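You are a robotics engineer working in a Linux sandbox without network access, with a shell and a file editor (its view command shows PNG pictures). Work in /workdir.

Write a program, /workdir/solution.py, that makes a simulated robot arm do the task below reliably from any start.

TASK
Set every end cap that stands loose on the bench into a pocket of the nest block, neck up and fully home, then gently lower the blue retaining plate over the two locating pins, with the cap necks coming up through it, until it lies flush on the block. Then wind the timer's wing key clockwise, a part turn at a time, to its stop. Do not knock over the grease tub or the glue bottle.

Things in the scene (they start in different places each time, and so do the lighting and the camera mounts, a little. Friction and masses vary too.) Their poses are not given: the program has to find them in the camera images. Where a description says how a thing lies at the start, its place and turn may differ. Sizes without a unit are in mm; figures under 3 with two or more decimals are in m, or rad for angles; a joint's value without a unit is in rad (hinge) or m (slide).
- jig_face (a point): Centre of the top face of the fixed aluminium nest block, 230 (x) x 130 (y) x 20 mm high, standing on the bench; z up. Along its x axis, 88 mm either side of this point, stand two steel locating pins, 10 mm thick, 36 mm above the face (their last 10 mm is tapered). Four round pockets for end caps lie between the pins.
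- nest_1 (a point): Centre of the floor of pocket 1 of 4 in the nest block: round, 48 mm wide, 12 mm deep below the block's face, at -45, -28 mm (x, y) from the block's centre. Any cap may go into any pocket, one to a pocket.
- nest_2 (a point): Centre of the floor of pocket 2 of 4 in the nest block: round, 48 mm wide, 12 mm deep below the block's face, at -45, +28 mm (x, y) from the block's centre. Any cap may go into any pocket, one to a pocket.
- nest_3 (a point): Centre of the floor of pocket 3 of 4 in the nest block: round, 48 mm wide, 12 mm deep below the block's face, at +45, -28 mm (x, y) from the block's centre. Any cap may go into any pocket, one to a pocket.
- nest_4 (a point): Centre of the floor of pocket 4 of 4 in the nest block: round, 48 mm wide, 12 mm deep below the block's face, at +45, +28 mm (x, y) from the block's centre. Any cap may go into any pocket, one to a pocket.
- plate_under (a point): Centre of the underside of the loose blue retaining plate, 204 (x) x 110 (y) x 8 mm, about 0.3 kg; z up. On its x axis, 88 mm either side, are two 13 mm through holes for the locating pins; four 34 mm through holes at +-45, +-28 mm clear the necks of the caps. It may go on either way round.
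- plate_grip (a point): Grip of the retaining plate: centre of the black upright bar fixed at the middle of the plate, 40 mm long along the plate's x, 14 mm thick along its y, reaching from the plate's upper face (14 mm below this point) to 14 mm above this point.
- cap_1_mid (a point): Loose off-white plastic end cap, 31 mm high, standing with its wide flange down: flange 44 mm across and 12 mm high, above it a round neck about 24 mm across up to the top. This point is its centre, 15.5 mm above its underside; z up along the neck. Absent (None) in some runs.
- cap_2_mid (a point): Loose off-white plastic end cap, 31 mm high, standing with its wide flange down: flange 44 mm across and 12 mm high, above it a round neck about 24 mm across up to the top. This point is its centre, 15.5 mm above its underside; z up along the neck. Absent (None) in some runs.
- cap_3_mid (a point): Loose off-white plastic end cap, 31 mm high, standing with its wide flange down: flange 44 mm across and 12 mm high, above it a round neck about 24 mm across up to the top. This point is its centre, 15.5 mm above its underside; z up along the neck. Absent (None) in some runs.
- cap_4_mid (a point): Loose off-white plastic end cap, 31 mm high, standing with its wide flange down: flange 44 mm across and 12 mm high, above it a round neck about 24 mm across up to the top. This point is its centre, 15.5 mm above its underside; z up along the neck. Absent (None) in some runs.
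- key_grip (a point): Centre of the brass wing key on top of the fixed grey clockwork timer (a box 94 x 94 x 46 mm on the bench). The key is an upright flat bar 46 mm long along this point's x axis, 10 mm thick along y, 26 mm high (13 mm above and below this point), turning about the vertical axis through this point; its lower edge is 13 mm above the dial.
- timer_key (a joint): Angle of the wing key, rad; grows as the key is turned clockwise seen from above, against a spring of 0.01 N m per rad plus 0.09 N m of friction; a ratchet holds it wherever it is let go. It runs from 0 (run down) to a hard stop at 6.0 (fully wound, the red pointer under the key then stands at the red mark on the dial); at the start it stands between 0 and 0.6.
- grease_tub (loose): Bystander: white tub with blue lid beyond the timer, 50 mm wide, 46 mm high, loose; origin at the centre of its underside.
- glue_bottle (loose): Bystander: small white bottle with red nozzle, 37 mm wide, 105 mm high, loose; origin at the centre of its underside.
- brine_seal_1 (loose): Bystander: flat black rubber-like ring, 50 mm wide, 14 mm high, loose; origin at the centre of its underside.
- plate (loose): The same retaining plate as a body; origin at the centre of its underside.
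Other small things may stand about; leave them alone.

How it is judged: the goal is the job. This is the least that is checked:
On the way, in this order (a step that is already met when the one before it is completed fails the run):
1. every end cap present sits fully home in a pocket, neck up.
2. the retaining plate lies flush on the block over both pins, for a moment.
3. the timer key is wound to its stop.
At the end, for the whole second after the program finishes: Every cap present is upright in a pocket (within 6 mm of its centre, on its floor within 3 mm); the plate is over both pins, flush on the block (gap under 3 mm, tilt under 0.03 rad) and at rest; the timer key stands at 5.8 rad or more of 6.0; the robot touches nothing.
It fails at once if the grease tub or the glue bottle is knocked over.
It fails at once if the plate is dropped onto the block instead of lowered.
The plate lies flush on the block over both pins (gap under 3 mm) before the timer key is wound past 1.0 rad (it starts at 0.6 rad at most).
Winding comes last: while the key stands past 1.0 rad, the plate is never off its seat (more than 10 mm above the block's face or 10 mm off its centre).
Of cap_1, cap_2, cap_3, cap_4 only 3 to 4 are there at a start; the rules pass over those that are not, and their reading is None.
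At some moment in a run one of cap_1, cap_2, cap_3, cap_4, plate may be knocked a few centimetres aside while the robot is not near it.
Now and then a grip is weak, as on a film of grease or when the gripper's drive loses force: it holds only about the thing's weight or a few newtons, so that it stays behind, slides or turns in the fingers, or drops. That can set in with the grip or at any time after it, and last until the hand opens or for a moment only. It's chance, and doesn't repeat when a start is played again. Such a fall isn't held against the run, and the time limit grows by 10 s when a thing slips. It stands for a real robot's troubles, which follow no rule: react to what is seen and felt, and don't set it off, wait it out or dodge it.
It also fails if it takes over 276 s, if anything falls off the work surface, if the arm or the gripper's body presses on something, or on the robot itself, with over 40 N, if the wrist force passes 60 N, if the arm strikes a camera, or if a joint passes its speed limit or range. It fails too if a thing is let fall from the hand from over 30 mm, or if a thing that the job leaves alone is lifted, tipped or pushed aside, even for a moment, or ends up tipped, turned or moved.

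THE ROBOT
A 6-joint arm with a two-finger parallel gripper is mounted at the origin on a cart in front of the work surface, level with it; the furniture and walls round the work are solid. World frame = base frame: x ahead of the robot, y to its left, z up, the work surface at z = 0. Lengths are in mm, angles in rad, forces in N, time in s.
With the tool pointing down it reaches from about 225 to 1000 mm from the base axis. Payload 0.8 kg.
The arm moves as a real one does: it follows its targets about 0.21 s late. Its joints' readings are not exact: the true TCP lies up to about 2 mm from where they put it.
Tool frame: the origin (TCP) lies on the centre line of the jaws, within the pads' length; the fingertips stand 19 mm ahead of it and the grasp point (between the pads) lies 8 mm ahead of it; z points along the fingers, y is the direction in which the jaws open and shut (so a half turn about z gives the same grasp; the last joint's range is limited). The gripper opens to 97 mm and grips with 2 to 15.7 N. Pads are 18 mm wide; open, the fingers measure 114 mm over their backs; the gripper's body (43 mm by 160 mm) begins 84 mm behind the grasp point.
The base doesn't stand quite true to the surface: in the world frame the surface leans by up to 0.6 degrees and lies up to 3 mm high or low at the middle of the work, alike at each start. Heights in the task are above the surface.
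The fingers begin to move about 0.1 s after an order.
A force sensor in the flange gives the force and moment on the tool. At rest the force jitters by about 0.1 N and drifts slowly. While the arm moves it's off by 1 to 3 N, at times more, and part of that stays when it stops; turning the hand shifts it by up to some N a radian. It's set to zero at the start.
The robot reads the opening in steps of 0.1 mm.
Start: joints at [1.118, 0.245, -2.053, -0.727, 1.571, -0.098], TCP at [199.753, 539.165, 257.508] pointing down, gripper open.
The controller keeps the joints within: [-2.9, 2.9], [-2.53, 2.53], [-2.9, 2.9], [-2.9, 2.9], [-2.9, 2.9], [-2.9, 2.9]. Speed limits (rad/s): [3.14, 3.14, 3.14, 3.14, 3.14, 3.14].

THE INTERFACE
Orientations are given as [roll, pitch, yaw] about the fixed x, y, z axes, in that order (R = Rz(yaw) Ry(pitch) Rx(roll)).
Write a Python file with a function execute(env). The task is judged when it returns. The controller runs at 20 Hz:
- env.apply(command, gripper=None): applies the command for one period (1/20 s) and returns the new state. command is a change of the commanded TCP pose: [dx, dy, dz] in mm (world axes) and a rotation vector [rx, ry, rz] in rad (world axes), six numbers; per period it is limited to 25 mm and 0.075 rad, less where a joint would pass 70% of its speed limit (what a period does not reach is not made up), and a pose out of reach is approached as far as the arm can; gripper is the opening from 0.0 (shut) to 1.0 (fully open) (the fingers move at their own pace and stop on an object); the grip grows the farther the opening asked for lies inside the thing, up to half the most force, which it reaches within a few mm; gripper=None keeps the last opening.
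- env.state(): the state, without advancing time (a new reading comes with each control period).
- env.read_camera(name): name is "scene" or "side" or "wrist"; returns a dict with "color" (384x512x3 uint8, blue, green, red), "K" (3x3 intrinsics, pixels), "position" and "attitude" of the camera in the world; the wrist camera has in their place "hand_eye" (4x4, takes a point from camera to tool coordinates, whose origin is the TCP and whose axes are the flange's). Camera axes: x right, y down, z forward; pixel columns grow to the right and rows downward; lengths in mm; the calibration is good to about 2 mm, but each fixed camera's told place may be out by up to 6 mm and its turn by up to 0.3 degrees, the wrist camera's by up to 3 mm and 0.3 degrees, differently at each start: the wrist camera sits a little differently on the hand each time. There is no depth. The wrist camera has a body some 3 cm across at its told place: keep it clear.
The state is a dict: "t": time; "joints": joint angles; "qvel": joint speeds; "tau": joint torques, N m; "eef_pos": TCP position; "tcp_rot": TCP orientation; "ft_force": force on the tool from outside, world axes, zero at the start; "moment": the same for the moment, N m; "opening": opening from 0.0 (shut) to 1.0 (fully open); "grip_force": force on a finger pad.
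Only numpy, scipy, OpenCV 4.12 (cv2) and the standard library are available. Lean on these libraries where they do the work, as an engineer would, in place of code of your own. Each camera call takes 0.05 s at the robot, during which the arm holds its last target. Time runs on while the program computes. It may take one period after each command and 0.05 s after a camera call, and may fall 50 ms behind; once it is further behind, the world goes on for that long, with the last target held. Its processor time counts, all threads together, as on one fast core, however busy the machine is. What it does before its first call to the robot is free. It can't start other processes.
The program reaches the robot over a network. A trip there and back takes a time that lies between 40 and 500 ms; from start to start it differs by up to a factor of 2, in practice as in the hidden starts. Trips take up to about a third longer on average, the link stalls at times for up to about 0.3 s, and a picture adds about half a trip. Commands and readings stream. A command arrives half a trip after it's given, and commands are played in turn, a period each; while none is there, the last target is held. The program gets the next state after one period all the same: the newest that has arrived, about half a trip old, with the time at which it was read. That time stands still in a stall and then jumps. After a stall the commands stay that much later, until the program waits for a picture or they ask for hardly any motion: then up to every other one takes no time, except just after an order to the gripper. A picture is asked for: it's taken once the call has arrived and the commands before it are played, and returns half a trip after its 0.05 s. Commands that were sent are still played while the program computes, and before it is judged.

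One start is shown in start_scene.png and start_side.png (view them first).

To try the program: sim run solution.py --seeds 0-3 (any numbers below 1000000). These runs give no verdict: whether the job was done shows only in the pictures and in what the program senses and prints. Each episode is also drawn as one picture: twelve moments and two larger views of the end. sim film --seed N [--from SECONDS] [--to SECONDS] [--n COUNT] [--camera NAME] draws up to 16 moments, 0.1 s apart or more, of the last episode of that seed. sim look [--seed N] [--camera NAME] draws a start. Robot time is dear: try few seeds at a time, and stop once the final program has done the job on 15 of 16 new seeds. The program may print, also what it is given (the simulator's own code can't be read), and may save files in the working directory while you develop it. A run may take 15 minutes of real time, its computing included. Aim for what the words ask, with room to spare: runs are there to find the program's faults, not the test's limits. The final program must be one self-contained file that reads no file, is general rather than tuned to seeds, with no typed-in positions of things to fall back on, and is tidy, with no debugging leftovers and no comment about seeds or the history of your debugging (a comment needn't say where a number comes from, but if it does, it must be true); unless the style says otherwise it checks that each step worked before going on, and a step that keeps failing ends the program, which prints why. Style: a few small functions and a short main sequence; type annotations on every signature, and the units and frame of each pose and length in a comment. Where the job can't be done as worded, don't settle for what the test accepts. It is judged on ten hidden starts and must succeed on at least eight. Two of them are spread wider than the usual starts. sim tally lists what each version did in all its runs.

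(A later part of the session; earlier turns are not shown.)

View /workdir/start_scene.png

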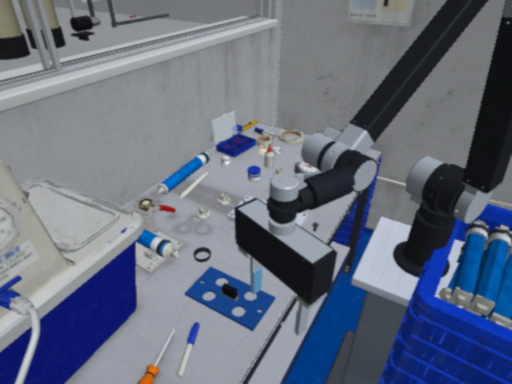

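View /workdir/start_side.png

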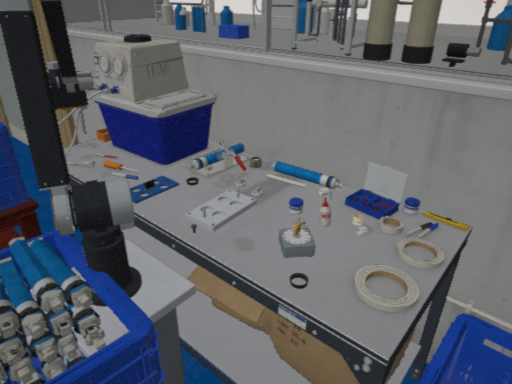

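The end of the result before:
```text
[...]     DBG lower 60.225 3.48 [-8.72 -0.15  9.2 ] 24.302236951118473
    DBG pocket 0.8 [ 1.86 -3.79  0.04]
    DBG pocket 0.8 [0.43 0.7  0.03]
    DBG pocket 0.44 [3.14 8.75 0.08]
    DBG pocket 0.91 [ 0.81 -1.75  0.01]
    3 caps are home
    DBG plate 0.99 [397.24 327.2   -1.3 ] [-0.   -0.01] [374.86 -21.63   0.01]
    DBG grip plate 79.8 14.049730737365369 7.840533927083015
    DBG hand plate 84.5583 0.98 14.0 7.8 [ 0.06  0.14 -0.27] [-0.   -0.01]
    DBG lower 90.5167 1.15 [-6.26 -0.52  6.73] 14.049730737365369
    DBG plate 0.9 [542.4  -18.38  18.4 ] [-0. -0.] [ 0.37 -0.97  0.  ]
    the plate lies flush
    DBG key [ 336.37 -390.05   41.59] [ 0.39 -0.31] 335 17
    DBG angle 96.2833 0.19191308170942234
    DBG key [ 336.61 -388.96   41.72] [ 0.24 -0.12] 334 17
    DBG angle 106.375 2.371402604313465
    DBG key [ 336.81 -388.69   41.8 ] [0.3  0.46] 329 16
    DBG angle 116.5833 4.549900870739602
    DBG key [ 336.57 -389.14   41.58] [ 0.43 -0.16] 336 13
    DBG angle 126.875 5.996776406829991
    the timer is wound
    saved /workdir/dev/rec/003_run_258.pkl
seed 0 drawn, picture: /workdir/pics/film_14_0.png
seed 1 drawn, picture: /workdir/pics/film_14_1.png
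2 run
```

```bash
cd /workdir; cat > dev/sheet.py <<'E'
import sys; sys.path.insert(0,'dev')
from lib import *
f=glob.glob(f'dev/rec/{int(sys.argv[1]):03d}*')[0]
shots,log=pickle.load(open(f,'rb'))
t0,t1=float(sys.argv[2]),float(sys.argv[3])
ims=[]
for i,(c,s) in enumerate(shots):
    if t0<=s['t']<=t1 and s['eef_pos'][2]<(float(sys.argv[4]) if len(sys.argv)>4 else 999):
        im=c['color'].copy(); cv2.putText(im,f"{i} t={s['t']:.1f}",(5,20),0,.7,(0,255,255),2); ims.append(im)
ims=ims[:16]
while len(ims)%4: ims.append(ims[0]*0)
cv2.imwrite('pics/a.png',np.vstack([np.hstack(ims[i:i+4]) for i in range(0,len(ims),4)]))
E
python3 dev/sheet.py 4 24 150 320
```

View /workdir/pics/a.png

View /workdir/pics/film_14_0.png

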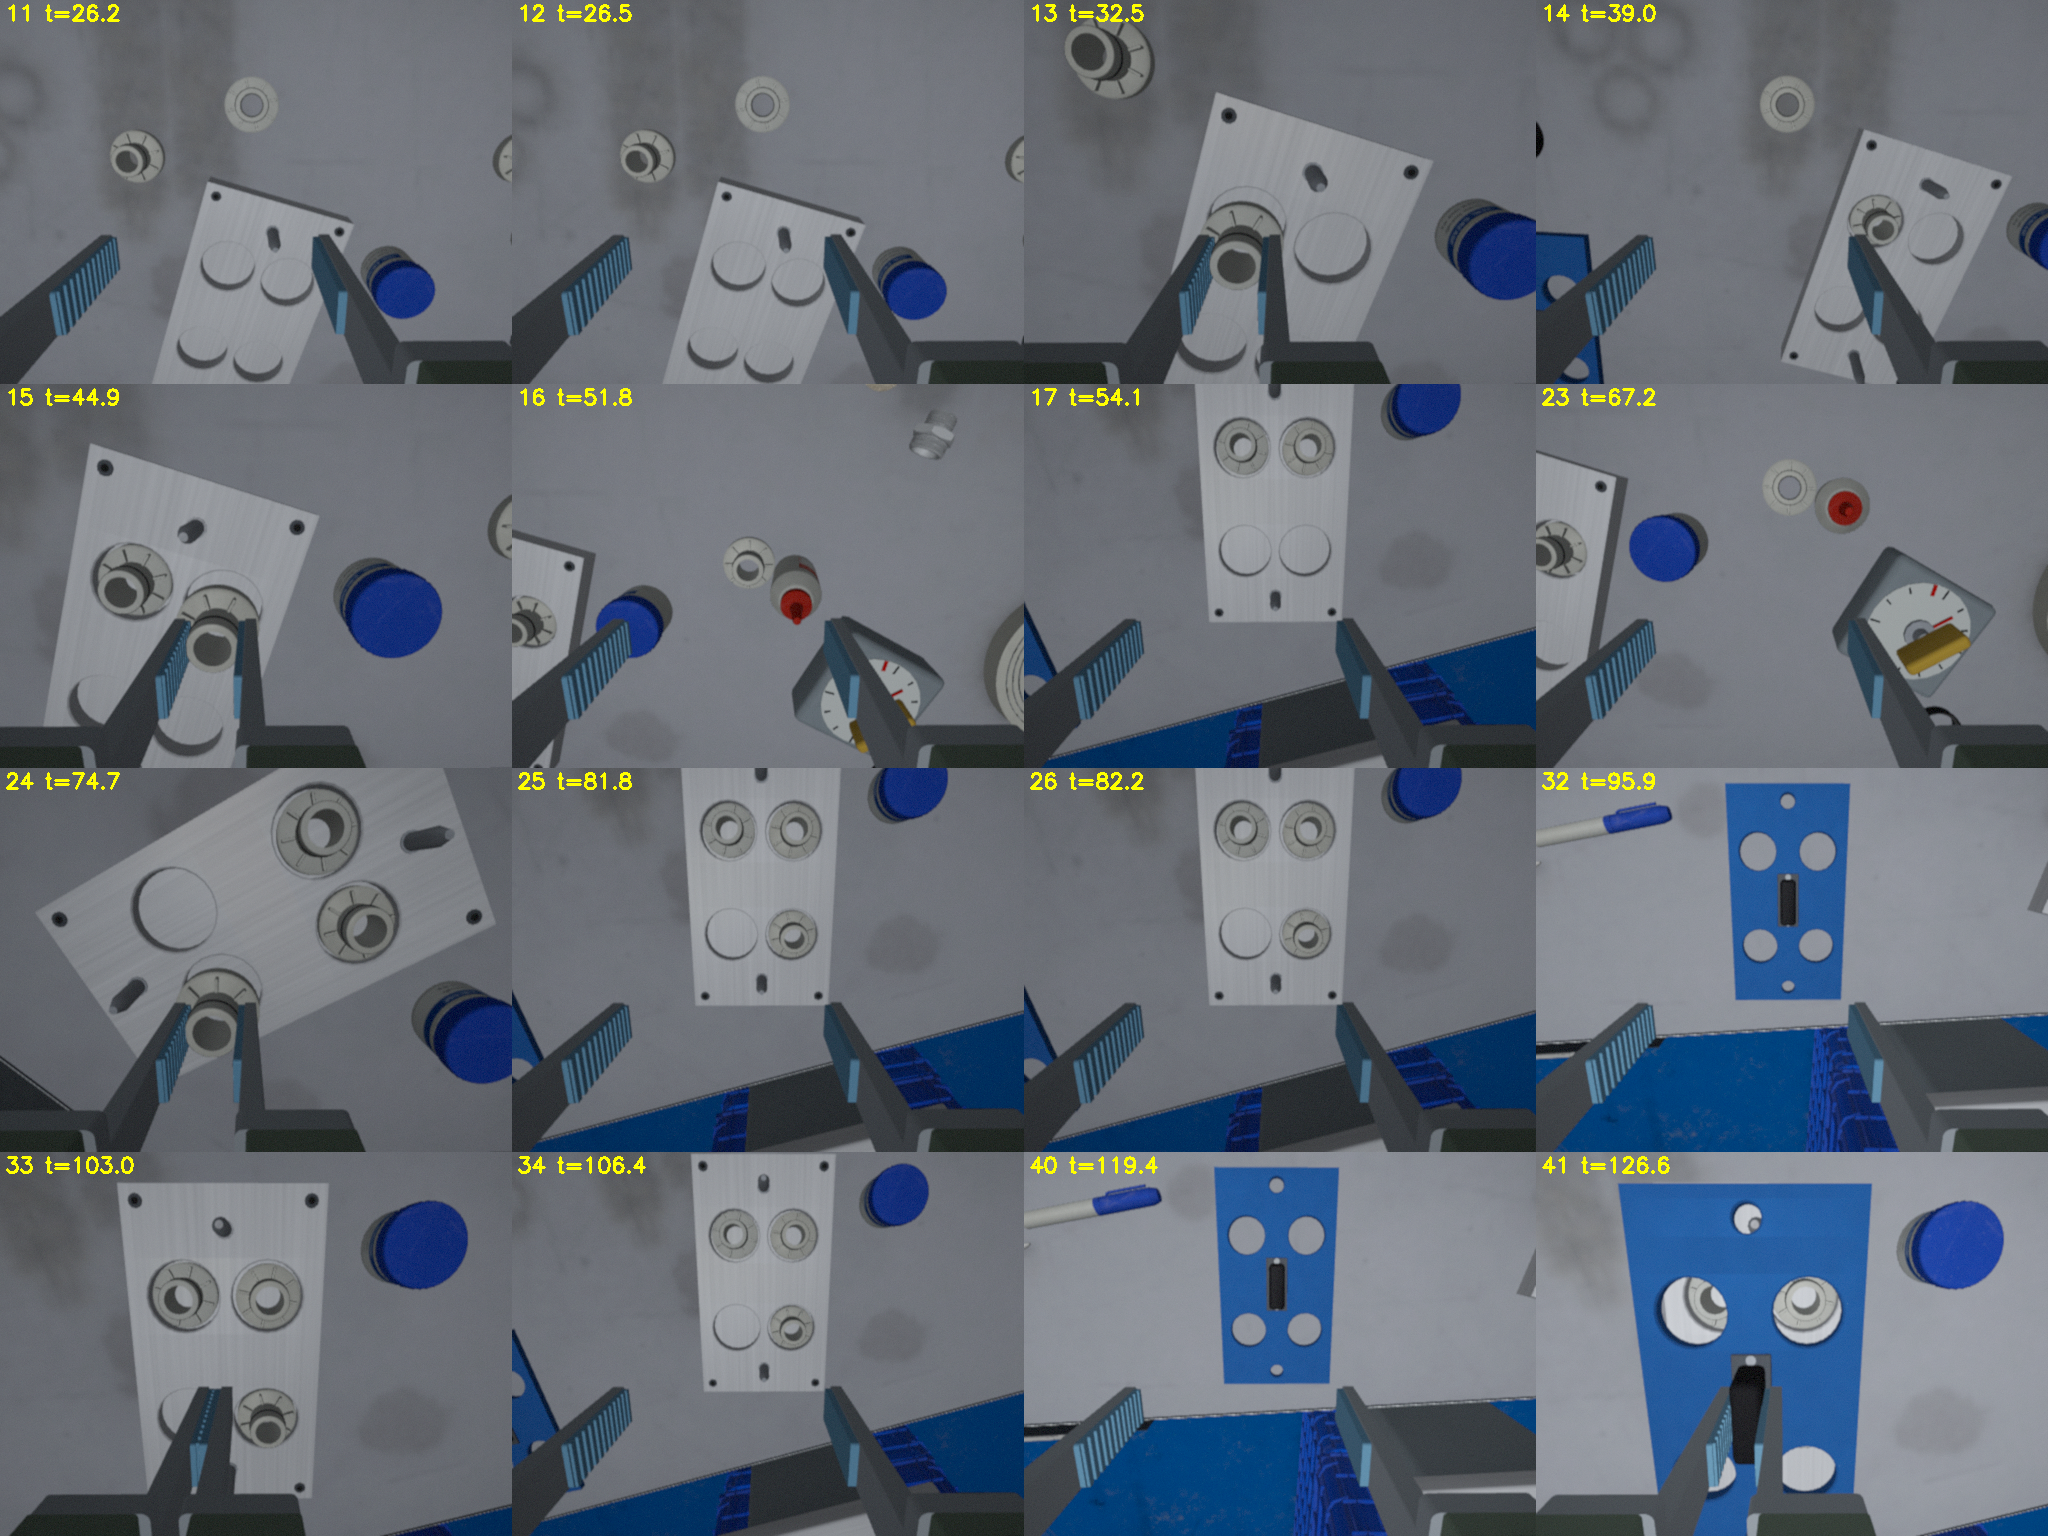

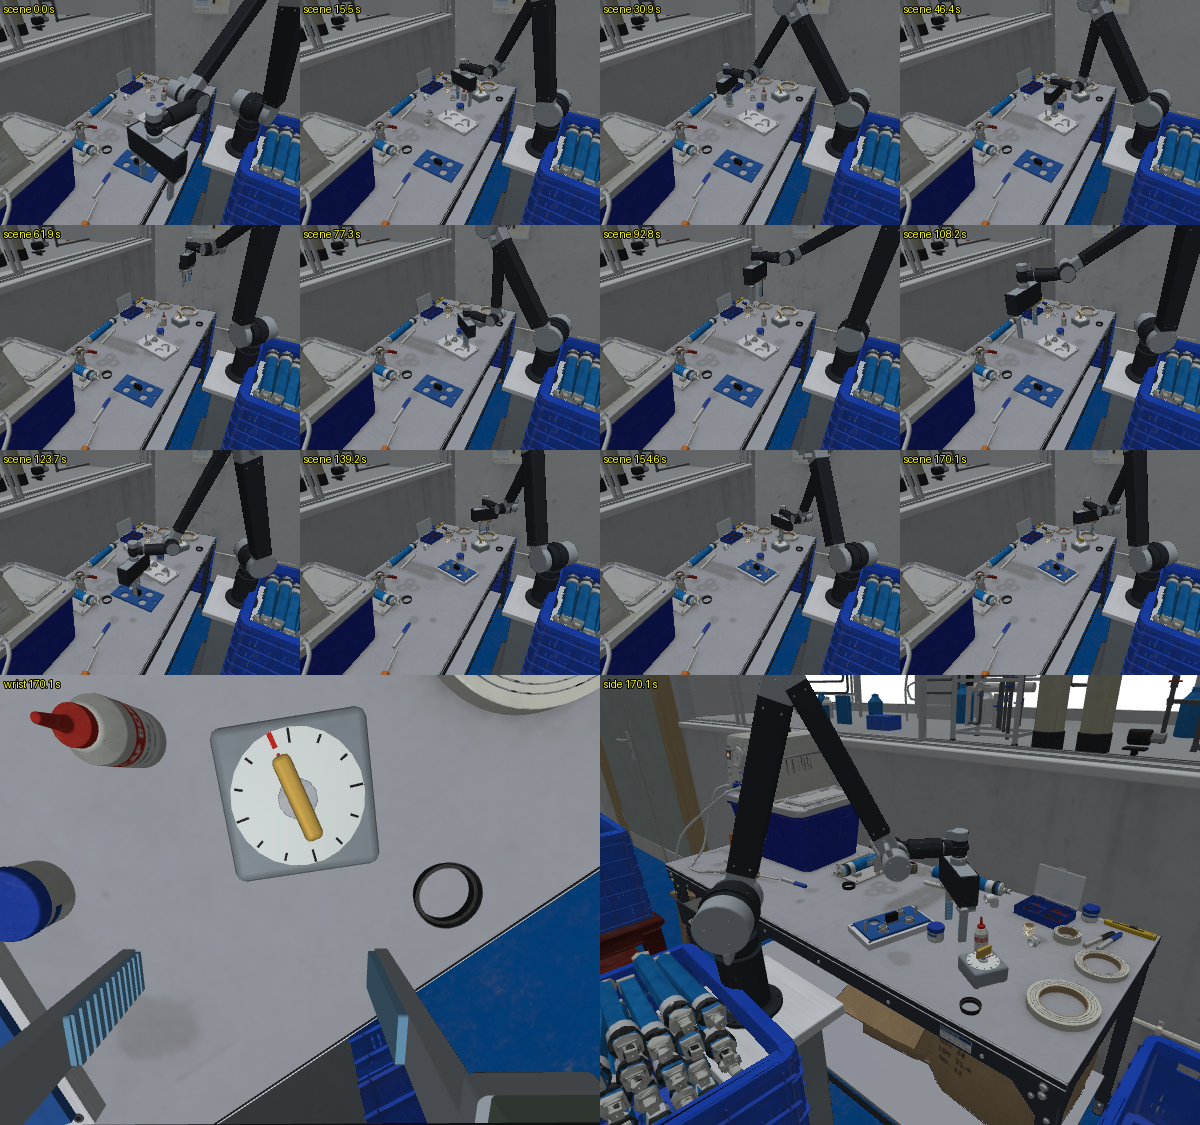

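```bash
cd /workdir; cat > dev/t6.py <<'E'
import sys; sys.path[:0]=['dev','.']
from t5 import *
import solution as S
class FA:
    def __init__(s,vs): s.vs=list(vs); s.hand_eye=vs[0].hand_eye
    def look_at(s,*a): return s.vs.pop(0)
def load(n):
    shots,log=pickle.load(open(glob.glob(f'dev/rec/{n:03d}*')[0],'rb'))
    shots=[x for i,x in enumerate(shots) if i+1==len(shots) or shots[i+1][1]['t']-x[1]['t']>0.8]
    vs=[mk(c,s) for c,s in shots]
    a=FA(vs[5:10]); block=calibrate(a,best_of([find_block(v) for v in vs[:5]])[1])
    return [replace(v,hand_eye=a.hand_eye,lean=a.lean) for v in vs],block,shots,log
if __name__=='__main__':
  np.set_printoptions(precision=4)
  for n in (3,4):
    vs,block,shots,log=load(n)
    for v,(c,s) in zip(vs[5:10],shots[5:10]):
        print(np.abs(s['qvel']).max().round(4),[None if (p:=bolt_pixel(v,b)) is None else (p-v.project(b)).round(2).tolist() for b in transform(block,BOLTS)])
  np.set_printoptions(precision=2)
  for c,g,s in log:
    if 97.6<s['t']<100 or 140.5<s['t']<145.5 and int(s['t']*20)%3==0 or 162<s['t']<165.5 and int(s['t']*20)%2==0: print(round(s['t'],2),round(s['eef_pos'][2],1),s['tcp_rot'][2].round(2),round(s['opening']*97,1),round(s['grip_force'],1),s['ft_force'],s['moment'])
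E
python3 dev/t6.py
```

```text
DBG calib 18 0.134 [ 2.5065 -0.2575 -0.3749  0.0035  0.0016 -0.0008 -2.5042 -1.0188 -0.7322  0.0031 -0.0012 -0.0051  0.0021  0.0084] [542.8036 -18.2839  19.2678]
0.003 [[-0.07, 0.23], None, [0.02, -0.02], [0.15, 0.08]]
0.0019 [[0.09, 0.05], [-0.02, 0.18], [-0.01, 0.12], [-0.07, 0.15]]
0.0026 [[-0.04, 0.04], [-0.19, -0.01], [0.13, -0.1], [0.07, 0.02]]
0.0021 [[-0.36, -0.23], [-0.06, -0.33], None, [-0.19, -0.16]]
0.0016 [[0.08, -0.02], [0.06, -0.09], [0.15, 0.04], [0.03, 0.06]]
DBG calib 17 0.19 [-3.1698 -1.2552 -0.4844  0.0016  0.0115  0.0025  1.6393 -0.1381 -0.6411  0.0076  0.0008  0.0015  0.0065  0.0072] [470.0409 -19.3752  19.3589]
0.0032 [[-0.08, 0.07], [-0.06, 0.12], [0.05, 0.03], [0.11, -0.03]]
0.0025 [[-0.22, 0.17], [-0.21, 0.18], [0.04, -0.13], [0.04, 0.25]]
0.0024 [[0.07, -0.16], [-0.01, 0.1], None, [0.13, 0.16]]
0.0027 [[-0.34, -0.3], [-0.21, -0.53], None, [-0.17, -0.28]]
0.0029 [None, [0.33, -0.06], [0.13, -0.09], [0.11, 0.28]]
97.64 77.4 -0.06 32.0 0.0 [ 5.58 -6.44 -0.38] [-0.22 -0.16 -0.06]
97.69 70.8 -0.06 32.0 0.0 [ 6.17 -5.85  0.84] [-0.22 -0.2  -0.07]
97.74 64.6 -0.06 32.0 0.0 [ 6.79 -6.4   0.61] [-0.22 -0.21 -0.07]
97.78 59.6 -0.06 32.0 0.0 [ 6.84 -7.23  0.33] [-0.22 -0.21 -0.1 ]
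97.84 53.1 -0.06 32.0 0.0 [ 6.63 -7.1  -0.31] [-0.2  -0.19 -0.07]
97.88 48.8 -0.06 32.0 0.0 [ 7.13 -6.99 -0.31] [-0.23 -0.22 -0.07]
97.93 44.0 -0.06 32.0 0.0 [ 6.72 -6.88 -0.6 ] [-0.22 -0.21 -0.07]
97.98 40.0 -0.06 32.0 0.0 [ 7.33 -6.64  0.63] [-0.22 -0.24 -0.07]
98.04 36.3 -0.06 32.0 0.0 [ 6.86 -5.98 -0.  ] [-0.21 -0.2  -0.09]
98.09 34.2 -0.06 30.9 0.0 [ 6.38 -6.39 -0.87] [-0.23 -0.22 -0.07]
98.14 32.8 -0.06 25.9 0.0 [ 6.65 -6.74 -0.24] [-0.23 -0.22 -0.09]
98.19 32.1 -0.06 19.4 0.0 [ 6.8  -7.01 -0.29] [-0.22 -0.22 -0.09]
98.24 31.7 -0.06 14.0 7.8 [ 6.29 -4.75  1.98] [ 0.   -0.14 -0.08]
98.29 31.7 -0.06 14.0 7.8 [ 5.91 -7.02  3.73] [-0.28 -0.1  -0.06]
98.34 31.7 -0.06 14.0 7.8 [ 5.08 -7.23  4.85] [-0.34  0.05 -0.08]
98.39 31.7 -0.06 14.0 7.8 [ 5.08 -7.5   5.5 ] [-0.35  0.08 -0.08]
98.43 31.7 -0.06 14.0 7.8 [ 6.13 -6.77  1.87] [-0.14 -0.22 -0.09]
98.49 31.4 -0.06 14.0 7.9 [ 6.61 -5.57  1.6 ] [ 0.03 -0.27 -0.1 ]
98.53 31.2 -0.06 14.0 7.9 [ 6.97 -5.27  1.53] [ 0.05 -0.27 -0.1 ]
98.59 31.0 -0.06 14.0 7.9 [ 6.83 -5.28  1.74] [ 0.03 -0.26 -0.09]
98.64 30.9 -0.06 14.0 7.8 [ 7.11 -5.37  1.69] [ 0.02 -0.27 -0.08]
98.69 30.8 -0.06 14.0 7.9 [ 6.57 -5.39  1.7 ] [ 0.04 -0.27 -0.1 ]
98.74 30.8 -0.06 14.0 7.9 [ 6.91 -5.15  1.6 ] [ 0.03 -0.27 -0.08]
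98.79 30.8 -0.06 14.0 7.9 [ 6.84 -5.14  1.72] [ 0.06 -0.28 -0.09]
98.84 30.8 -0.06 14.0 7.9 [ 6.73 -5.22  1.65] [ 0.04 -0.25 -0.08]
98.88 30.8 -0.06 14.0 7.9 [ 6.63 -5.46  1.46] [ 0.03 -0.27 -0.09]
98.93 30.7 -0.06 14.0 7.9 [ 6.89 -5.26  1.9 ] [ 0.03 -0.31 -0.09]
98.99 30.1 -0.06 14.0 7.9 [ 6.82 -5.53  1.08] [ 0.01 -0.32 -0.08]
99.04 30.2 -0.06 14.0 7.8 [ 6.67 -6.4  -1.32] [-0.07 -0.28 -0.08]
99.09 31.4 -0.06 14.0 7.9 [ 6.78 -6.59 -0.68] [-0.06 -0.25 -0.09]
99.14 33.4 -0.06 14.0 7.8 [ 6.34 -7.31 -0.53] [-0.17 -0.21 -0.07]
99.19 35.5 -0.06 14.0 7.8 [ 6.35 -7.42 -1.46] [-0.21 -0.21 -0.08]
99.24 37.8 -0.06 14.0 7.8 [ 6.38 -7.74 -1.64] [-0.23 -0.2  -0.07]
99.28 40.3 -0.06 14.0 7.8 [ 5.84 -8.03 -1.78] [-0.24 -0.2  -0.07]
99.33 44.5 -0.06 14.0 7.8 [ 6.08 -8.13 -2.04] [-0.3  -0.2  -0.07]
99.38 50.1 -0.06 13.9 7.8 [ 6.89 -7.42 -1.4 ] [-0.3  -0.21 -0.09]
99.42 55.9 -0.06 10.3 0.0 [ 7.46 -8.04 -0.18] [-0.32 -0.24 -0.08]
99.49 66.9 -0.06 2.5 0.0 [ 8.54 -6.49 -0.66] [-0.22 -0.22 -0.09]
99.53 74.4 -0.06 1.0 0.0 [ 8.22 -6.86 -0.95] [-0.2  -0.24 -0.07]
99.58 83.9 -0.06 0.5 0.0 [ 5.54 -7.1   1.26] [-0.23 -0.2  -0.05]
99.64 95.2 -0.06 0.5 0.0 [ 7.09 -7.07  1.36] [-0.25 -0.2  -0.08]
99.69 105.0 -0.06 0.5 0.0 [ 6.22 -6.98  0.5 ] [-0.24 -0.22 -0.1 ]
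99.74 114.5 -0.06 0.5 0.0 [ 6.72 -6.91 -0.02] [-0.23 -0.2  -0.08]
99.79 123.0 -0.06 0.5 0.0 [ 6.59 -7.19 -0.75] [-0.24 -0.19 -0.08]
99.84 130.0 -0.06 0.5 0.0 [ 6.95 -6.8   0.01] [-0.23 -0.24 -0.08]
99.88 134.4 -0.06 0.5 0.0 [ 6.72 -6.28  0.56] [-0.23 -0.23 -0.07]
99.94 138.6 -0.06 0.5 0.0 [ 6.82 -6.44  0.07] [-0.2  -0.23 -0.07]
99.99 140.9 -0.06 0.5 0.0 [ 6.44 -6.19  0.42] [-0.22 -0.22 -0.07]
140.57 80.2 -1.03 10.0 7.8 [  3.41 -11.38   2.63] [-0.07 -0.16 -0.14]
140.72 80.2 -1.03 10.0 7.9 [ 1.35 -9.42  7.94] [ 0.29  0.19 -0.11]
140.88 80.2 -1.03 10.0 7.9 [ 1.33 -9.69  7.6 ] [ 0.29  0.17 -0.11]
141.02 80.2 -1.03 10.0 7.9 [ 1.55 -9.67  7.82] [ 0.26  0.17 -0.09]
141.18 80.2 -1.03 10.0 7.9 [ 1.39 -9.87  7.86] [ 0.29  0.21 -0.04]
141.32 80.2 -1.05 10.0 7.9 [ 2.16 -9.78  8.36] [ 0.25  0.21 -0.04]
141.47 80.2 -1.1 10.0 7.9 [  0.77 -10.33   8.24] [ 0.22  0.33 -0.05]
141.62 80.2 -1.16 10.0 7.9 [ -0.22 -11.25   8.  ] [ 0.17  0.47 -0.03]
141.77 80.2 -1.26 10.0 7.9 [ -2.13 -11.65   8.09] [ 0.14  0.67 -0.03]
141.93 80.2 -1.39 10.0 7.9 [ -2.83 -12.59  11.09] [ 0.03  0.7  -0.04]
142.07 80.1 -1.53 10.0 7.9 [ -5.03 -12.14  11.39] [ 0.19  1.06 -0.04]
142.22 80.1 -1.67 10.1 7.9 [ -7.78 -11.36  13.63] [ 0.2   1.2  -0.03]
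142.38 80.1 -1.84 10.1 7.9 [-10.13 -10.29  15.41] [ 0.21  1.39 -0.03]
142.51 80.0 -1.99 10.3 7.9 [-11.99 -10.95  13.98] [ 0.41  1.71 -0.  ]
142.67 79.9 -2.17 10.3 7.9 [-14.58  -9.49  16.06] [0.51 1.92 0.01]
142.81 79.8 -2.33 10.3 7.9 [-14.47  -9.47  14.7 ] [0.51 1.92 0.01]
142.97 79.7 -2.52 10.3 7.9 [-16.11  -7.5   15.59] [0.57 1.86 0.03]
143.12 79.6 -2.68 10.3 7.9 [-17.33  -4.27  15.29] [0.88 1.95 0.06]
143.27 79.6 -2.81 10.3 7.9 [-17.62  -4.14  14.64] [0.94 1.83 0.03]
143.42 79.5 -2.94 10.3 7.9 [-15.58  -2.96  14.92] [1.02 1.61 0.04]
143.57 79.5 -3.05 10.3 7.9 [-16.9   -1.41  13.95] [1.16 1.63 0.06]
143.72 79.4 -3.14 10.3 7.9 [-16.15  -0.97  14.59] [1.15 1.55 0.07]
143.86 79.4 3.09 10.3 7.9 [-15.85  -0.46  12.82] [1.16 1.44 0.08]
144.03 79.4 3.06 10.3 7.9 [-16.3   -0.1   14.18] [1.24 1.46 0.05]
144.16 79.4 3.06 10.3 7.9 [-15.52   0.08  13.86] [1.23 1.49 0.07]
144.31 79.4 3.05 10.3 7.9 [-15.85   0.11  13.87] [1.24 1.49 0.08]
144.47 78.5 3.05 22.8 0.0 [-9.23 -7.4   0.14] [-0.28  0.33 -0.07]
144.62 78.3 3.05 35.3 0.0 [-9.46 -7.82  0.17] [-0.28  0.33 -0.06]
144.78 78.3 3.05 35.9 0.0 [-9.49 -7.68  0.07] [-0.27  0.3  -0.04]
144.93 78.3 3.05 35.9 0.0 [-9.66 -7.83  0.11] [-0.28  0.31 -0.05]
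145.07 78.3 3.05 35.9 0.0 [-9.78 -7.88  0.08] [-0.28  0.34 -0.07]
145.22 78.2 3.05 35.9 0.0 [-9.63 -8.24  0.2 ] [-0.28  0.32 -0.06]
145.38 78.1 3.05 35.9 0.0 [-9.55 -7.83  0.04] [-0.27  0.31 -0.05]
162.02 148.1 0.89 32.0 0.0 [ 1.51 -0.33  0.49] [-0.02 -0.07 -0.02]
162.12 140.5 0.89 32.0 0.0 [ 2.69 -0.32  0.26] [-0.03 -0.09 -0.02]
162.22 131.8 0.89 32.0 0.0 [ 2.25 -0.17 -0.56] [-0.01 -0.08 -0.01]
162.32 120.7 0.89 32.0 0.0 [ 1.55  0.61 -0.13] [-0.03 -0.06 -0.01]
162.43 107.1 0.89 32.0 0.0 [ 2.02 -0.14 -0.03] [ 0.01 -0.09 -0.02]
162.52 96.4 0.89 32.0 0.0 [ 2.37 -1.45 -0.77] [-0.04 -0.12 -0.01]
162.62 86.4 0.89 32.0 0.0 [ 2.15 -0.13 -0.49] [-0.   -0.07 -0.02]
162.72 81.7 0.89 25.9 0.0 [ 2.35 -1.1  -0.25] [-0.03 -0.1  -0.02]
162.82 80.3 0.89 13.5 0.0 [ 2.23 -1.27  0.06] [-0.05 -0.06 -0.01]
162.93 80.1 0.89 10.0 7.8 [ 0.93 -0.01  3.24] [ 0.19  0.11 -0.02]
163.02 80.1 0.89 10.0 7.8 [ 1.74 -0.32  2.09] [ 0.08  0.03 -0.03]
163.12 80.1 0.89 10.0 7.8 [-0.46  1.56  8.01] [ 0.46  0.43 -0.05]
163.22 80.1 0.89 10.0 7.8 [-0.41  1.53  7.64] [ 0.44  0.42 -0.02]
163.32 80.1 0.89 10.0 7.8 [-0.43  1.34  7.58] [ 0.43  0.4  -0.05]
163.43 80.1 0.89 10.0 7.8 [-0.41  1.34  7.61] [ 0.43  0.39 -0.04]
163.53 80.1 0.88 10.0 7.9 [-0.07  1.46  7.6 ] [0.39 0.36 0.12]
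163.62 80.1 0.86 10.0 7.9 [0.11 1.54 6.88] [0.37 0.3  0.13]
163.71 80.1 0.83 10.0 7.9 [0.66 1.62 6.78] [0.33 0.24 0.11]
163.82 80.1 0.76 10.0 7.9 [2.15 1.02 6.42] [0.25 0.14 0.13]
163.93 80.1 0.69 10.0 7.9 [2.69 0.1  5.38] [0.12 0.02 0.13]
164.03 80.1 0.6 10.0 7.9 [ 3.04 -1.12  3.67] [ 0.05 -0.07  0.12]
164.12 80.1 0.51 10.0 7.9 [ 4.58 -2.85  2.87] [-0.12 -0.24  0.12]
164.22 80.1 0.4 10.0 7.9 [ 5.98 -3.14  1.36] [-0.29 -0.38  0.12]
164.32 80.0 0.3 10.1 7.9 [ 3.61 -3.07  6.09] [-0.04 -0.01  0.1 ]
164.42 80.1 0.19 10.1 7.9 [ 5.24 -4.92  5.92] [-0.22 -0.12  0.11]
164.52 80.1 0.08 10.1 7.9 [ 6.03 -7.54  4.08] [-0.39 -0.22  0.1 ]
164.62 80.1 -0.03 10.1 7.9 [ 6.11 -8.87  3.13] [-0.54 -0.25  0.08]
164.72 80.1 -0.13 10.1 7.9 [ 6.6  -9.72  1.6 ] [-0.68 -0.29  0.07]
164.82 80.1 -0.22 10.1 7.9 [  6.77 -10.49   1.11] [-0.8  -0.34  0.06]
164.91 80.1 -0.28 10.6 8.2 [  8.04 -11.3    0.81] [-0.84 -0.65  0.11]
165.02 80.0 -0.35 11.6 8.7 [  7.92 -11.49   4.21] [-0.67 -0.49  0.13]
165.12 80.0 -0.39 12.4 9.3 [  8.62 -11.94   1.97] [-0.78 -0.58  0.16]
165.22 79.9 -0.41 12.8 9.5 [  8.   -11.37   2.09] [-0.71 -0.5   0.16]
165.32 79.9 -0.42 13.0 9.7 [  7.03 -11.27   2.79] [-0.62 -0.35  0.17]
165.41 79.9 -0.43 13.2 9.7 [  5.29 -10.29   7.85] [-0.45 -0.03  0.17]
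```

```bash
cd /workdir; cat > dev/t7.py <<'E'
import sys; sys.path[:0]=['dev','.']
from t6 import *
np.set_printoptions(precision=4)
for n in (0,1,2):
    shots,log=pickle.load(open(glob.glob(f'dev/rec/{n:03d}*')[0],'rb'))
    vs=[mk(c,s) for c,s in shots]
    a=FA([vs[i] for i in (5,6,7,10,11)]); block=calibrate(a,best_of([find_block(v) for v in vs[:5]])[1])
    for i in (4,5,6,7,8,9,10,11):
        v=replace(vs[i],hand_eye=a.hand_eye,lean=a.lean)
        print(i,np.abs(shots[i][1]['qvel']).max().round(4),[None if (p:=bolt_pixel(v,b)) is None else (p-v.project(b)).round(2).tolist() for b in transform(block,BOLTS)])
vs,block,shots,log=load(4)
ims=[]
for v in vs[5:10]:
    r=[]
    for b in transform(block,BOLTS):
        val,seen,g=v.plan(v.image.mean(2),b,10,.125); r.append(val*1.5*(.5+.5*seen))
    ims.append(np.vstack(r))
cv2.imwrite('pics/a.png',np.hstack(ims).clip(0,255).astype(np.uint8))
E
python3 dev/t7.py
```

View /workdir/pics/a.png

```text
DBG calib 18 0.045 [-0.6205 -1.4227 -0.5041  0.0005  0.0024  0.0024 -0.1432 -0.1972 -0.569   0.0055 -0.0028 -0.0025  0.0021  0.0039] [470.525  -19.9847  19.431 ]
4 0.0014 [[-0.27, 0.18], [-0.32, 0.22], [-0.15, 0.18], [-0.19, 0.23]]
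5 0.001 [[0.09, 0.04], [0.01, 0.09], [-0.05, -0.06], [0.02, -0.02]]
6 0.0009 [[0.04, -0.02], [0.07, -0.03], [0.01, -0.01], [-0.02, -0.02]]
7 0.0008 [[-0.03, 0.07], [-0.02, -0.05], None, [-0.02, -0.03]]
8 0.0017 [None, None, [-0.02, -0.32], [-0.05, -0.38]]
9 0.0007 [[-0.08, -0.06], [0.0, 0.06], None, [-0.07, 0.15]]
10 0.0012 [[-0.02, 0.07], [-0.03, 0.01], [-0.05, 0.0], [0.01, -0.07]]
11 0.0008 [None, [-0.07, -0.02], [0.01, 0.03], [0.08, 0.01]]
DBG calib 18 0.067 [ 2.581  -0.8176 -0.812   0.0008  0.0006 -0.0002 -1.9811 -1.5856 -0.11    0.0021 -0.005  -0.0056  0.0021  0.0043] [543.5094 -18.2172  19.89  ]
4 0.0026 [[0.16, 0.41], None, [0.05, 0.23], [0.08, 0.19]]
5 0.0011 [[0.04, -0.12], [0.12, -0.09], [0.12, -0.08], [0.09, -0.03]]
6 0.0015 [[-0.05, -0.03], [-0.05, 0.08], [-0.1, -0.01], [-0.1, -0.02]]
7 0.0016 [[-0.05, 0.01], [-0.08, 0.01], None, [0.08, -0.04]]
8 0.0011 [None, [0.06, -0.66], [0.17, -0.26], [-0.01, -0.18]]
9 0.0014 [[-0.05, 0.2], [0.11, 0.33], None, [0.03, 0.29]]
10 0.0005 [[-0.01, 0.11], [0.04, 0.09], [-0.02, 0.1], [-0.01, 0.04]]
11 0.0014 [None, [-0.02, 0.04], [-0.03, -0.06], [0.05, 0.04]]
DBG calib 19 0.128 [ 0.3803 -1.8447 -1.5275 -0.0004 -0.0031  0.0025 -2.7251  4.068  -0.9015  0.0052 -0.0016 -0.0107  0.003   0.0056] [474.7025 -22.66    19.0985]
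4 0.0021 [[-0.22, 0.54], [-0.26, 0.58], [-0.13, 0.29], [-0.09, 0.42]]
5 0.0013 [[0.31, 0.13], [0.09, 0.2], [0.05, -0.05], [0.17, -0.07]]
6 0.0008 [[0.05, -0.18], [0.06, -0.11], [-0.02, -0.08], [-0.08, -0.15]]
7 0.005 [[-0.11, 0.08], [-0.08, -0.05], [0.05, -0.04], [0.04, 0.04]]
8 0.0013 [[-0.1, -0.72], [0.05, -0.69], [0.18, -0.19], [0.07, -0.35]]
9 0.001 [[0.05, -0.15], [0.08, 0.0], [0.07, -0.12], [0.05, 0.02]]
10 0.0045 [[-0.32, 0.23], [-0.32, 0.0], [0.05, -0.01], [-0.02, 0.09]]
11 0.0009 [None, [-0.06, -0.01], [0.02, -0.07], [0.07, 0.08]]
DBG calib 17 0.19 [-3.1698 -1.2552 -0.4844  0.0016  0.0115  0.0025  1.6393 -0.1381 -0.6411  0.0076  0.0008  0.0015  0.0065  0.0072] [470.0409 -19.3752  19.3589]
```

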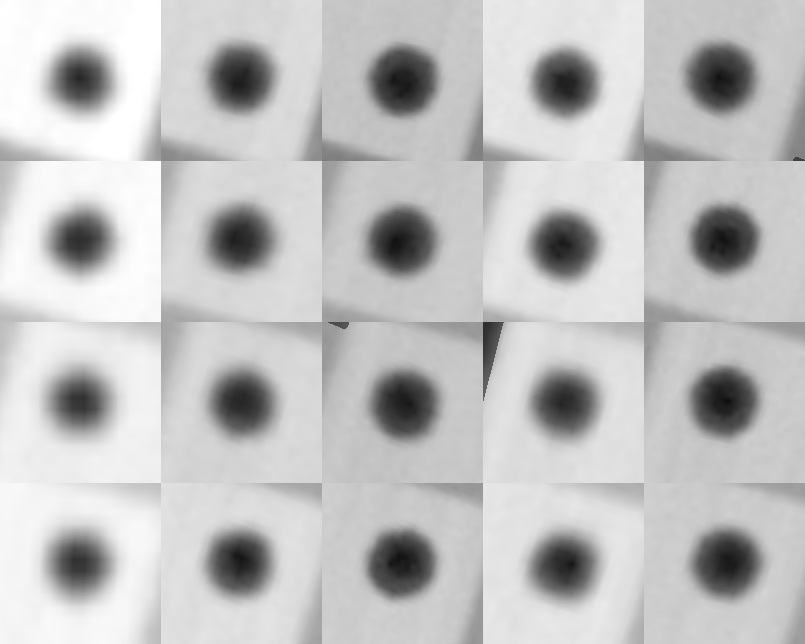

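```bash
cd /workdir; sed -i 's/    vs=\[mk(c,s) for c,s in shots\]$/    shots=shots[1:]; vs=[mk(c,s) for c,s in shots]/' dev/t6.py; cat > dev/t8.py <<'E'
import sys; sys.path[:0]=['dev','.']
from t6 import *
def creamy(v):
    b,g,r=cv2.split(v.image); ratio=np.median(((r+g)/2/(b+1e-3))[:230][abs(np.log((r+g+1)/(2*b+1)))[:230]<.2])
    return (r+g)/2-ratio*b
def chans(v,guess):
    Y=creamy(v); L=v.image.mean(2)
    ring=v.project(transform(guess,np.vstack([circle(r,(0,0,9),40)[:,:3] for r in (15,17,19)])))
    L0=np.percentile(ndimage.map_coordinates(L,ring.T[::-1],order=1),70)
    Yc=np.clip(Y,-3,20)
    return dict(old=v.image@np.float32([-1,1,1]),Y=3*Yc,mix=L+5*Yc,mix2=L+8*Yc,clip=np.minimum(L,L0)+3*Yc,ab=-abs(L-L0)+3*Yc)
ims=[]
for n in (3,4):
    vs,block,shots,log=load(n)
    for v,(c,s) in zip(vs,shots):
        jobs=[]
        if 22<v.gap<26: jobs=[('hand',shifted(v.tool,[0,0,35,np.pi,0,0]),(4,1,3,0,.05,0))]
        elif s['t']>40 and np.linalg.norm(v.camera()[:3,3]-block[:3,3]-[0,0,300])<15: jobs=[('pock',shifted(block,[*p,0,0,0]),(3,3,2,.03,.03,0)) for p in POCKETS]
        elif s['t']>20 and abs(v.camera()[2,3]-283)<6 and s['t']<70: jobs=[('bench',upright([*v.camera()[:2,3],-1]),(8,8,2,0,0,0))]
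        for name,g,fr in jobs:
            out=[]
            C=chans(v,g)
            for k,ch in C.items():
                sc,p=fit_edges(v,ch,CAP_EDGES,g,fr); out.append(f'{k} {sc:.2f} '+' '.join(f'{x:5.1f}' for x in (np.linalg.inv(g)@p)[:3,3]))
            print(name.ljust(5),' | '.join(out))
            if len(ims)<40 and (name!='pock' or g is jobs[0][1]):
                x,y=v.project(g[:3,3]).astype(int); ims.append(np.vstack([cv2.resize(cv2.normalize(cv2.GaussianBlur(C[k],(0,0),.6)[max(y-60,0):y+70,x-65:x+65],None,0,255,cv2.NORM_MINMAX),(260,260)) for k in ('old','Y','mix','ab')]))
cv2.imwrite('pics/a.png',np.hstack(ims[:7]).astype(np.uint8))
E
python3 dev/t8.py
```

View /workdir/pics/a.png

```text
DBG calib 19 0.16 [ 2.63 -0.38 -0.39  0.    0.    0.   -2.55 -1.04 -0.64  0.   -0.   -0.01  0.    0.01] [542.77 -18.32  19.36]
bench old 0.06  -1.1  -3.9   1.3 | Y 0.00   0.0   0.0   0.0 | mix 0.07  -1.8  -1.3  -3.3 | mix2 0.21  -1.0  -0.4  -4.1 | clip 0.06  -1.1  -1.9   1.5 | ab 0.05  -1.2  -3.1   0.6
bench old 0.72  -0.1   0.2  -2.4 | Y 0.74  -0.2   0.3   1.0 | mix 0.84  -0.2   0.3  -0.0 | mix2 0.84  -0.2   0.3   0.5 | clip 0.79  -0.1   0.3  -0.6 | ab 0.81  -0.1   0.3  -0.5
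hand  old 0.71   1.6  -0.4   4.2 | Y 0.51   3.1  -0.7   5.2 | mix 0.77   1.7  -0.4   4.2 | mix2 0.79   1.8  -0.4   4.5 | clip 0.77   1.7  -0.4   4.1 | ab 0.77   1.6  -0.4   4.1
bench old 0.74  -0.3  -0.5  -1.4 | Y 0.71  -0.5  -0.5   2.2 | mix 0.84  -0.4  -0.4   1.2 | mix2 0.84  -0.5  -0.5   1.4 | clip 0.80  -0.4  -0.5   0.4 | ab 0.80  -0.4  -0.5   0.4
hand  old 0.74   1.5  -0.3   3.9 | Y 0.72   2.5  -0.5   4.6 | mix 0.87   1.7  -0.3   3.8 | mix2 0.87   1.7  -0.3   3.9 | clip 0.83   1.6  -0.3   3.8 | ab 0.83   1.6  -0.3   3.8
bench old 0.72   0.4  -0.8  -3.1 | Y 0.76   0.2  -0.7  -0.3 | mix 0.78   0.2  -0.7  -0.8 | mix2 0.84   0.2  -0.7  -0.5 | clip 0.75   0.3  -0.8  -1.6 | ab 0.80   0.3  -0.8  -1.4
hand  old 0.72   1.0  -0.2   4.2 | Y 0.79   1.8  -0.4   4.9 | mix 0.85   1.2  -0.2   4.2 | mix2 0.81   1.2  -0.2   4.5 | clip 0.81   1.1  -0.2   4.2 | ab 0.79   1.1  -0.2   4.1
pock  old 0.80   0.4   1.8  -3.8 | Y 0.80  -1.1   2.0   0.6 | mix 0.94  -0.3   2.1  -2.9 | mix2 0.96  -0.5   2.1  -1.9 | clip 0.88   0.0   1.9  -3.2 | ab 0.88  -0.0   1.9  -2.9
pock  old 0.80   0.3  -0.3   0.7 | Y 0.85  -0.6  -0.1   0.6 | mix 0.94  -0.2  -0.3   1.3 | mix2 0.94  -0.4  -0.3   1.0 | clip 0.91  -0.1  -0.3   1.6 | ab 0.93  -0.0  -0.3   1.5
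pock  old 0.44   3.0   1.0   8.7 | Y 0.00  -0.0   0.0   0.0 | mix 0.44   3.3   1.1   9.7 | mix2 0.47   2.8   0.7   7.7 | clip 0.42   3.7   1.3  11.0 | ab 0.40   3.0   1.1   9.2
pock  old 0.91  -0.8   0.2  -1.8 | Y 0.85   0.1  -0.1   2.7 | mix 0.96  -0.4   0.0  -0.2 | mix2 0.95  -0.3  -0.0   0.4 | clip 0.94  -0.5   0.1  -0.8 | ab 0.95  -0.5   0.0  -0.6
DBG calib 19 0.269 [-1.79 -1.19 -0.5   0.    0.01  0.    0.17 -0.58 -0.69  0.01 -0.   -0.    0.    0.  ] [470.52 -19.81  19.31]
bench old 0.06  -1.8   3.6  -3.0 | Y 0.01   1.1  -2.7  -0.0 | mix 0.14  -1.5   1.4  -0.2 | mix2 0.26  -1.6   0.9   0.9 | clip 0.09  -1.6   3.7  -3.3 | ab 0.06  -2.0   2.2  -1.1
bench old 0.76   0.1   1.7  -0.4 | Y 0.80   0.0   1.5   1.4 | mix 0.86   0.0   1.5   0.8 | mix2 0.86   0.0   1.5   1.0 | clip 0.85   0.0   1.6   0.5 | ab 0.86   0.0   1.6   0.4
hand  old 0.65   0.9   0.1   3.1 | Y 0.71   1.4  -0.1   3.9 | mix 0.71   0.9   0.2   2.7 | mix2 0.73   1.0   0.2   3.1 | clip 0.69   0.9   0.2   2.6 | ab 0.77   0.9   0.2   2.9
bench old 0.81   0.0   1.1   0.6 | Y 0.81  -0.0   1.0   2.3 | mix 0.84  -0.0   1.0   1.5 | mix2 0.84  -0.0   1.0   1.8 | clip 0.86  -0.0   1.0   1.0 | ab 0.93  -0.0   1.0   1.0
hand  old 0.65   0.8   0.3   1.4 | Y 0.79   0.8   0.4   1.6 | mix 0.71   0.7   0.3   1.2 | mix2 0.73   0.7   0.3   1.4 | clip 0.75   0.7   0.3   1.3 | ab 0.85   0.8   0.3   2.0
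bench old 0.00   0.0   0.0   0.0 | Y 0.00   0.0   0.0   0.0 | mix 0.12   0.8   1.5   1.7 | mix2 0.23   0.6   1.7  -0.3 | clip 0.03   3.1   1.6  -0.1 | ab 0.03  -1.2   1.6   0.0
pock  old 0.53   0.5   1.3  -3.2 | Y 0.76  -0.0   0.1   1.1 | mix 0.64   0.6   1.0  -3.0 | mix2 0.70   0.3   0.8  -1.2 | clip 0.74   0.6   1.1  -2.5 | ab 0.74  -0.0   0.3   0.0
pock  old 0.57   1.0  -0.5  -4.5 | Y 0.89  -0.3  -0.4  -0.3 | mix 0.76   0.6  -0.5  -2.9 | mix2 0.82   0.3  -0.5  -1.9 | clip 0.81   0.3  -0.4  -2.2 | ab 0.88  -0.5   0.0   0.7
pock  old 0.50   2.8   1.9  10.1 | Y 0.14   0.1   0.6   1.0 | mix 0.55   3.3   1.9  11.7 | mix2 0.55   2.6   1.1   9.1 | clip 0.51   2.7   1.4   9.3 | ab 0.50   2.7   1.5   9.3
pock  old 0.50   2.6  -1.2   9.6 | Y 0.23  -0.0  -0.1   0.3 | mix 0.51   2.7  -1.2   9.7 | mix2 0.57   2.6  -1.1   8.9 | clip 0.50   2.5  -1.1   9.1 | ab 0.50   2.7  -1.3  10.0
bench old 0.75   1.0  -0.6  -2.5 | Y 0.85   1.0  -0.6  -0.7 | mix 0.82   1.0  -0.6  -0.7 | mix2 0.85   0.9  -0.6  -0.9 | clip 0.82   1.0  -0.6  -1.3 | ab 0.84   1.0  -0.6  -1.3
hand  old 0.71   1.8   0.2   4.1 | Y 0.73   2.1   0.4   4.0 | mix 0.73   1.7   0.3   4.0 | mix2 0.83   1.9   0.3   4.3 | clip 0.75   1.8   0.3   3.8 | ab 0.88   1.9   0.3   4.0
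pock  old 0.57   1.3   1.2  -4.4 | Y 0.81   0.8  -0.2   0.8 | mix 0.64   1.3   0.7  -3.0 | mix2 0.70   1.1   0.5  -1.9 | clip 0.74   1.3   1.0  -3.5 | ab 0.74   0.6   0.2  -0.2
pock  old 0.55   1.8  -0.7  -4.9 | Y 0.82   0.2  -0.6   0.2 | mix 0.75   1.2  -0.5  -2.2 | mix2 0.80   0.9  -0.7  -1.9 | clip 0.81   1.0  -0.6  -2.3 | ab 0.88   0.2  -0.3  -0.1
pock  old 0.71  -1.5  -1.2  -6.0 | Y 0.84   0.1  -0.6   0.6 | mix 0.91  -0.9  -0.9  -3.5 | mix2 0.95  -0.7  -0.9  -2.8 | clip 0.91  -1.2  -1.0  -4.6 | ab 0.91  -0.7  -0.6  -2.5
pock  old 0.50   3.6  -1.6  11.2 | Y 0.25   1.5  -0.6   3.7 | mix 0.53   3.0  -1.1   9.1 | mix2 0.55   3.1  -1.4   9.8 | clip 0.50   3.3  -1.5  10.3 | ab 0.50   3.5  -1.6  11.0
```

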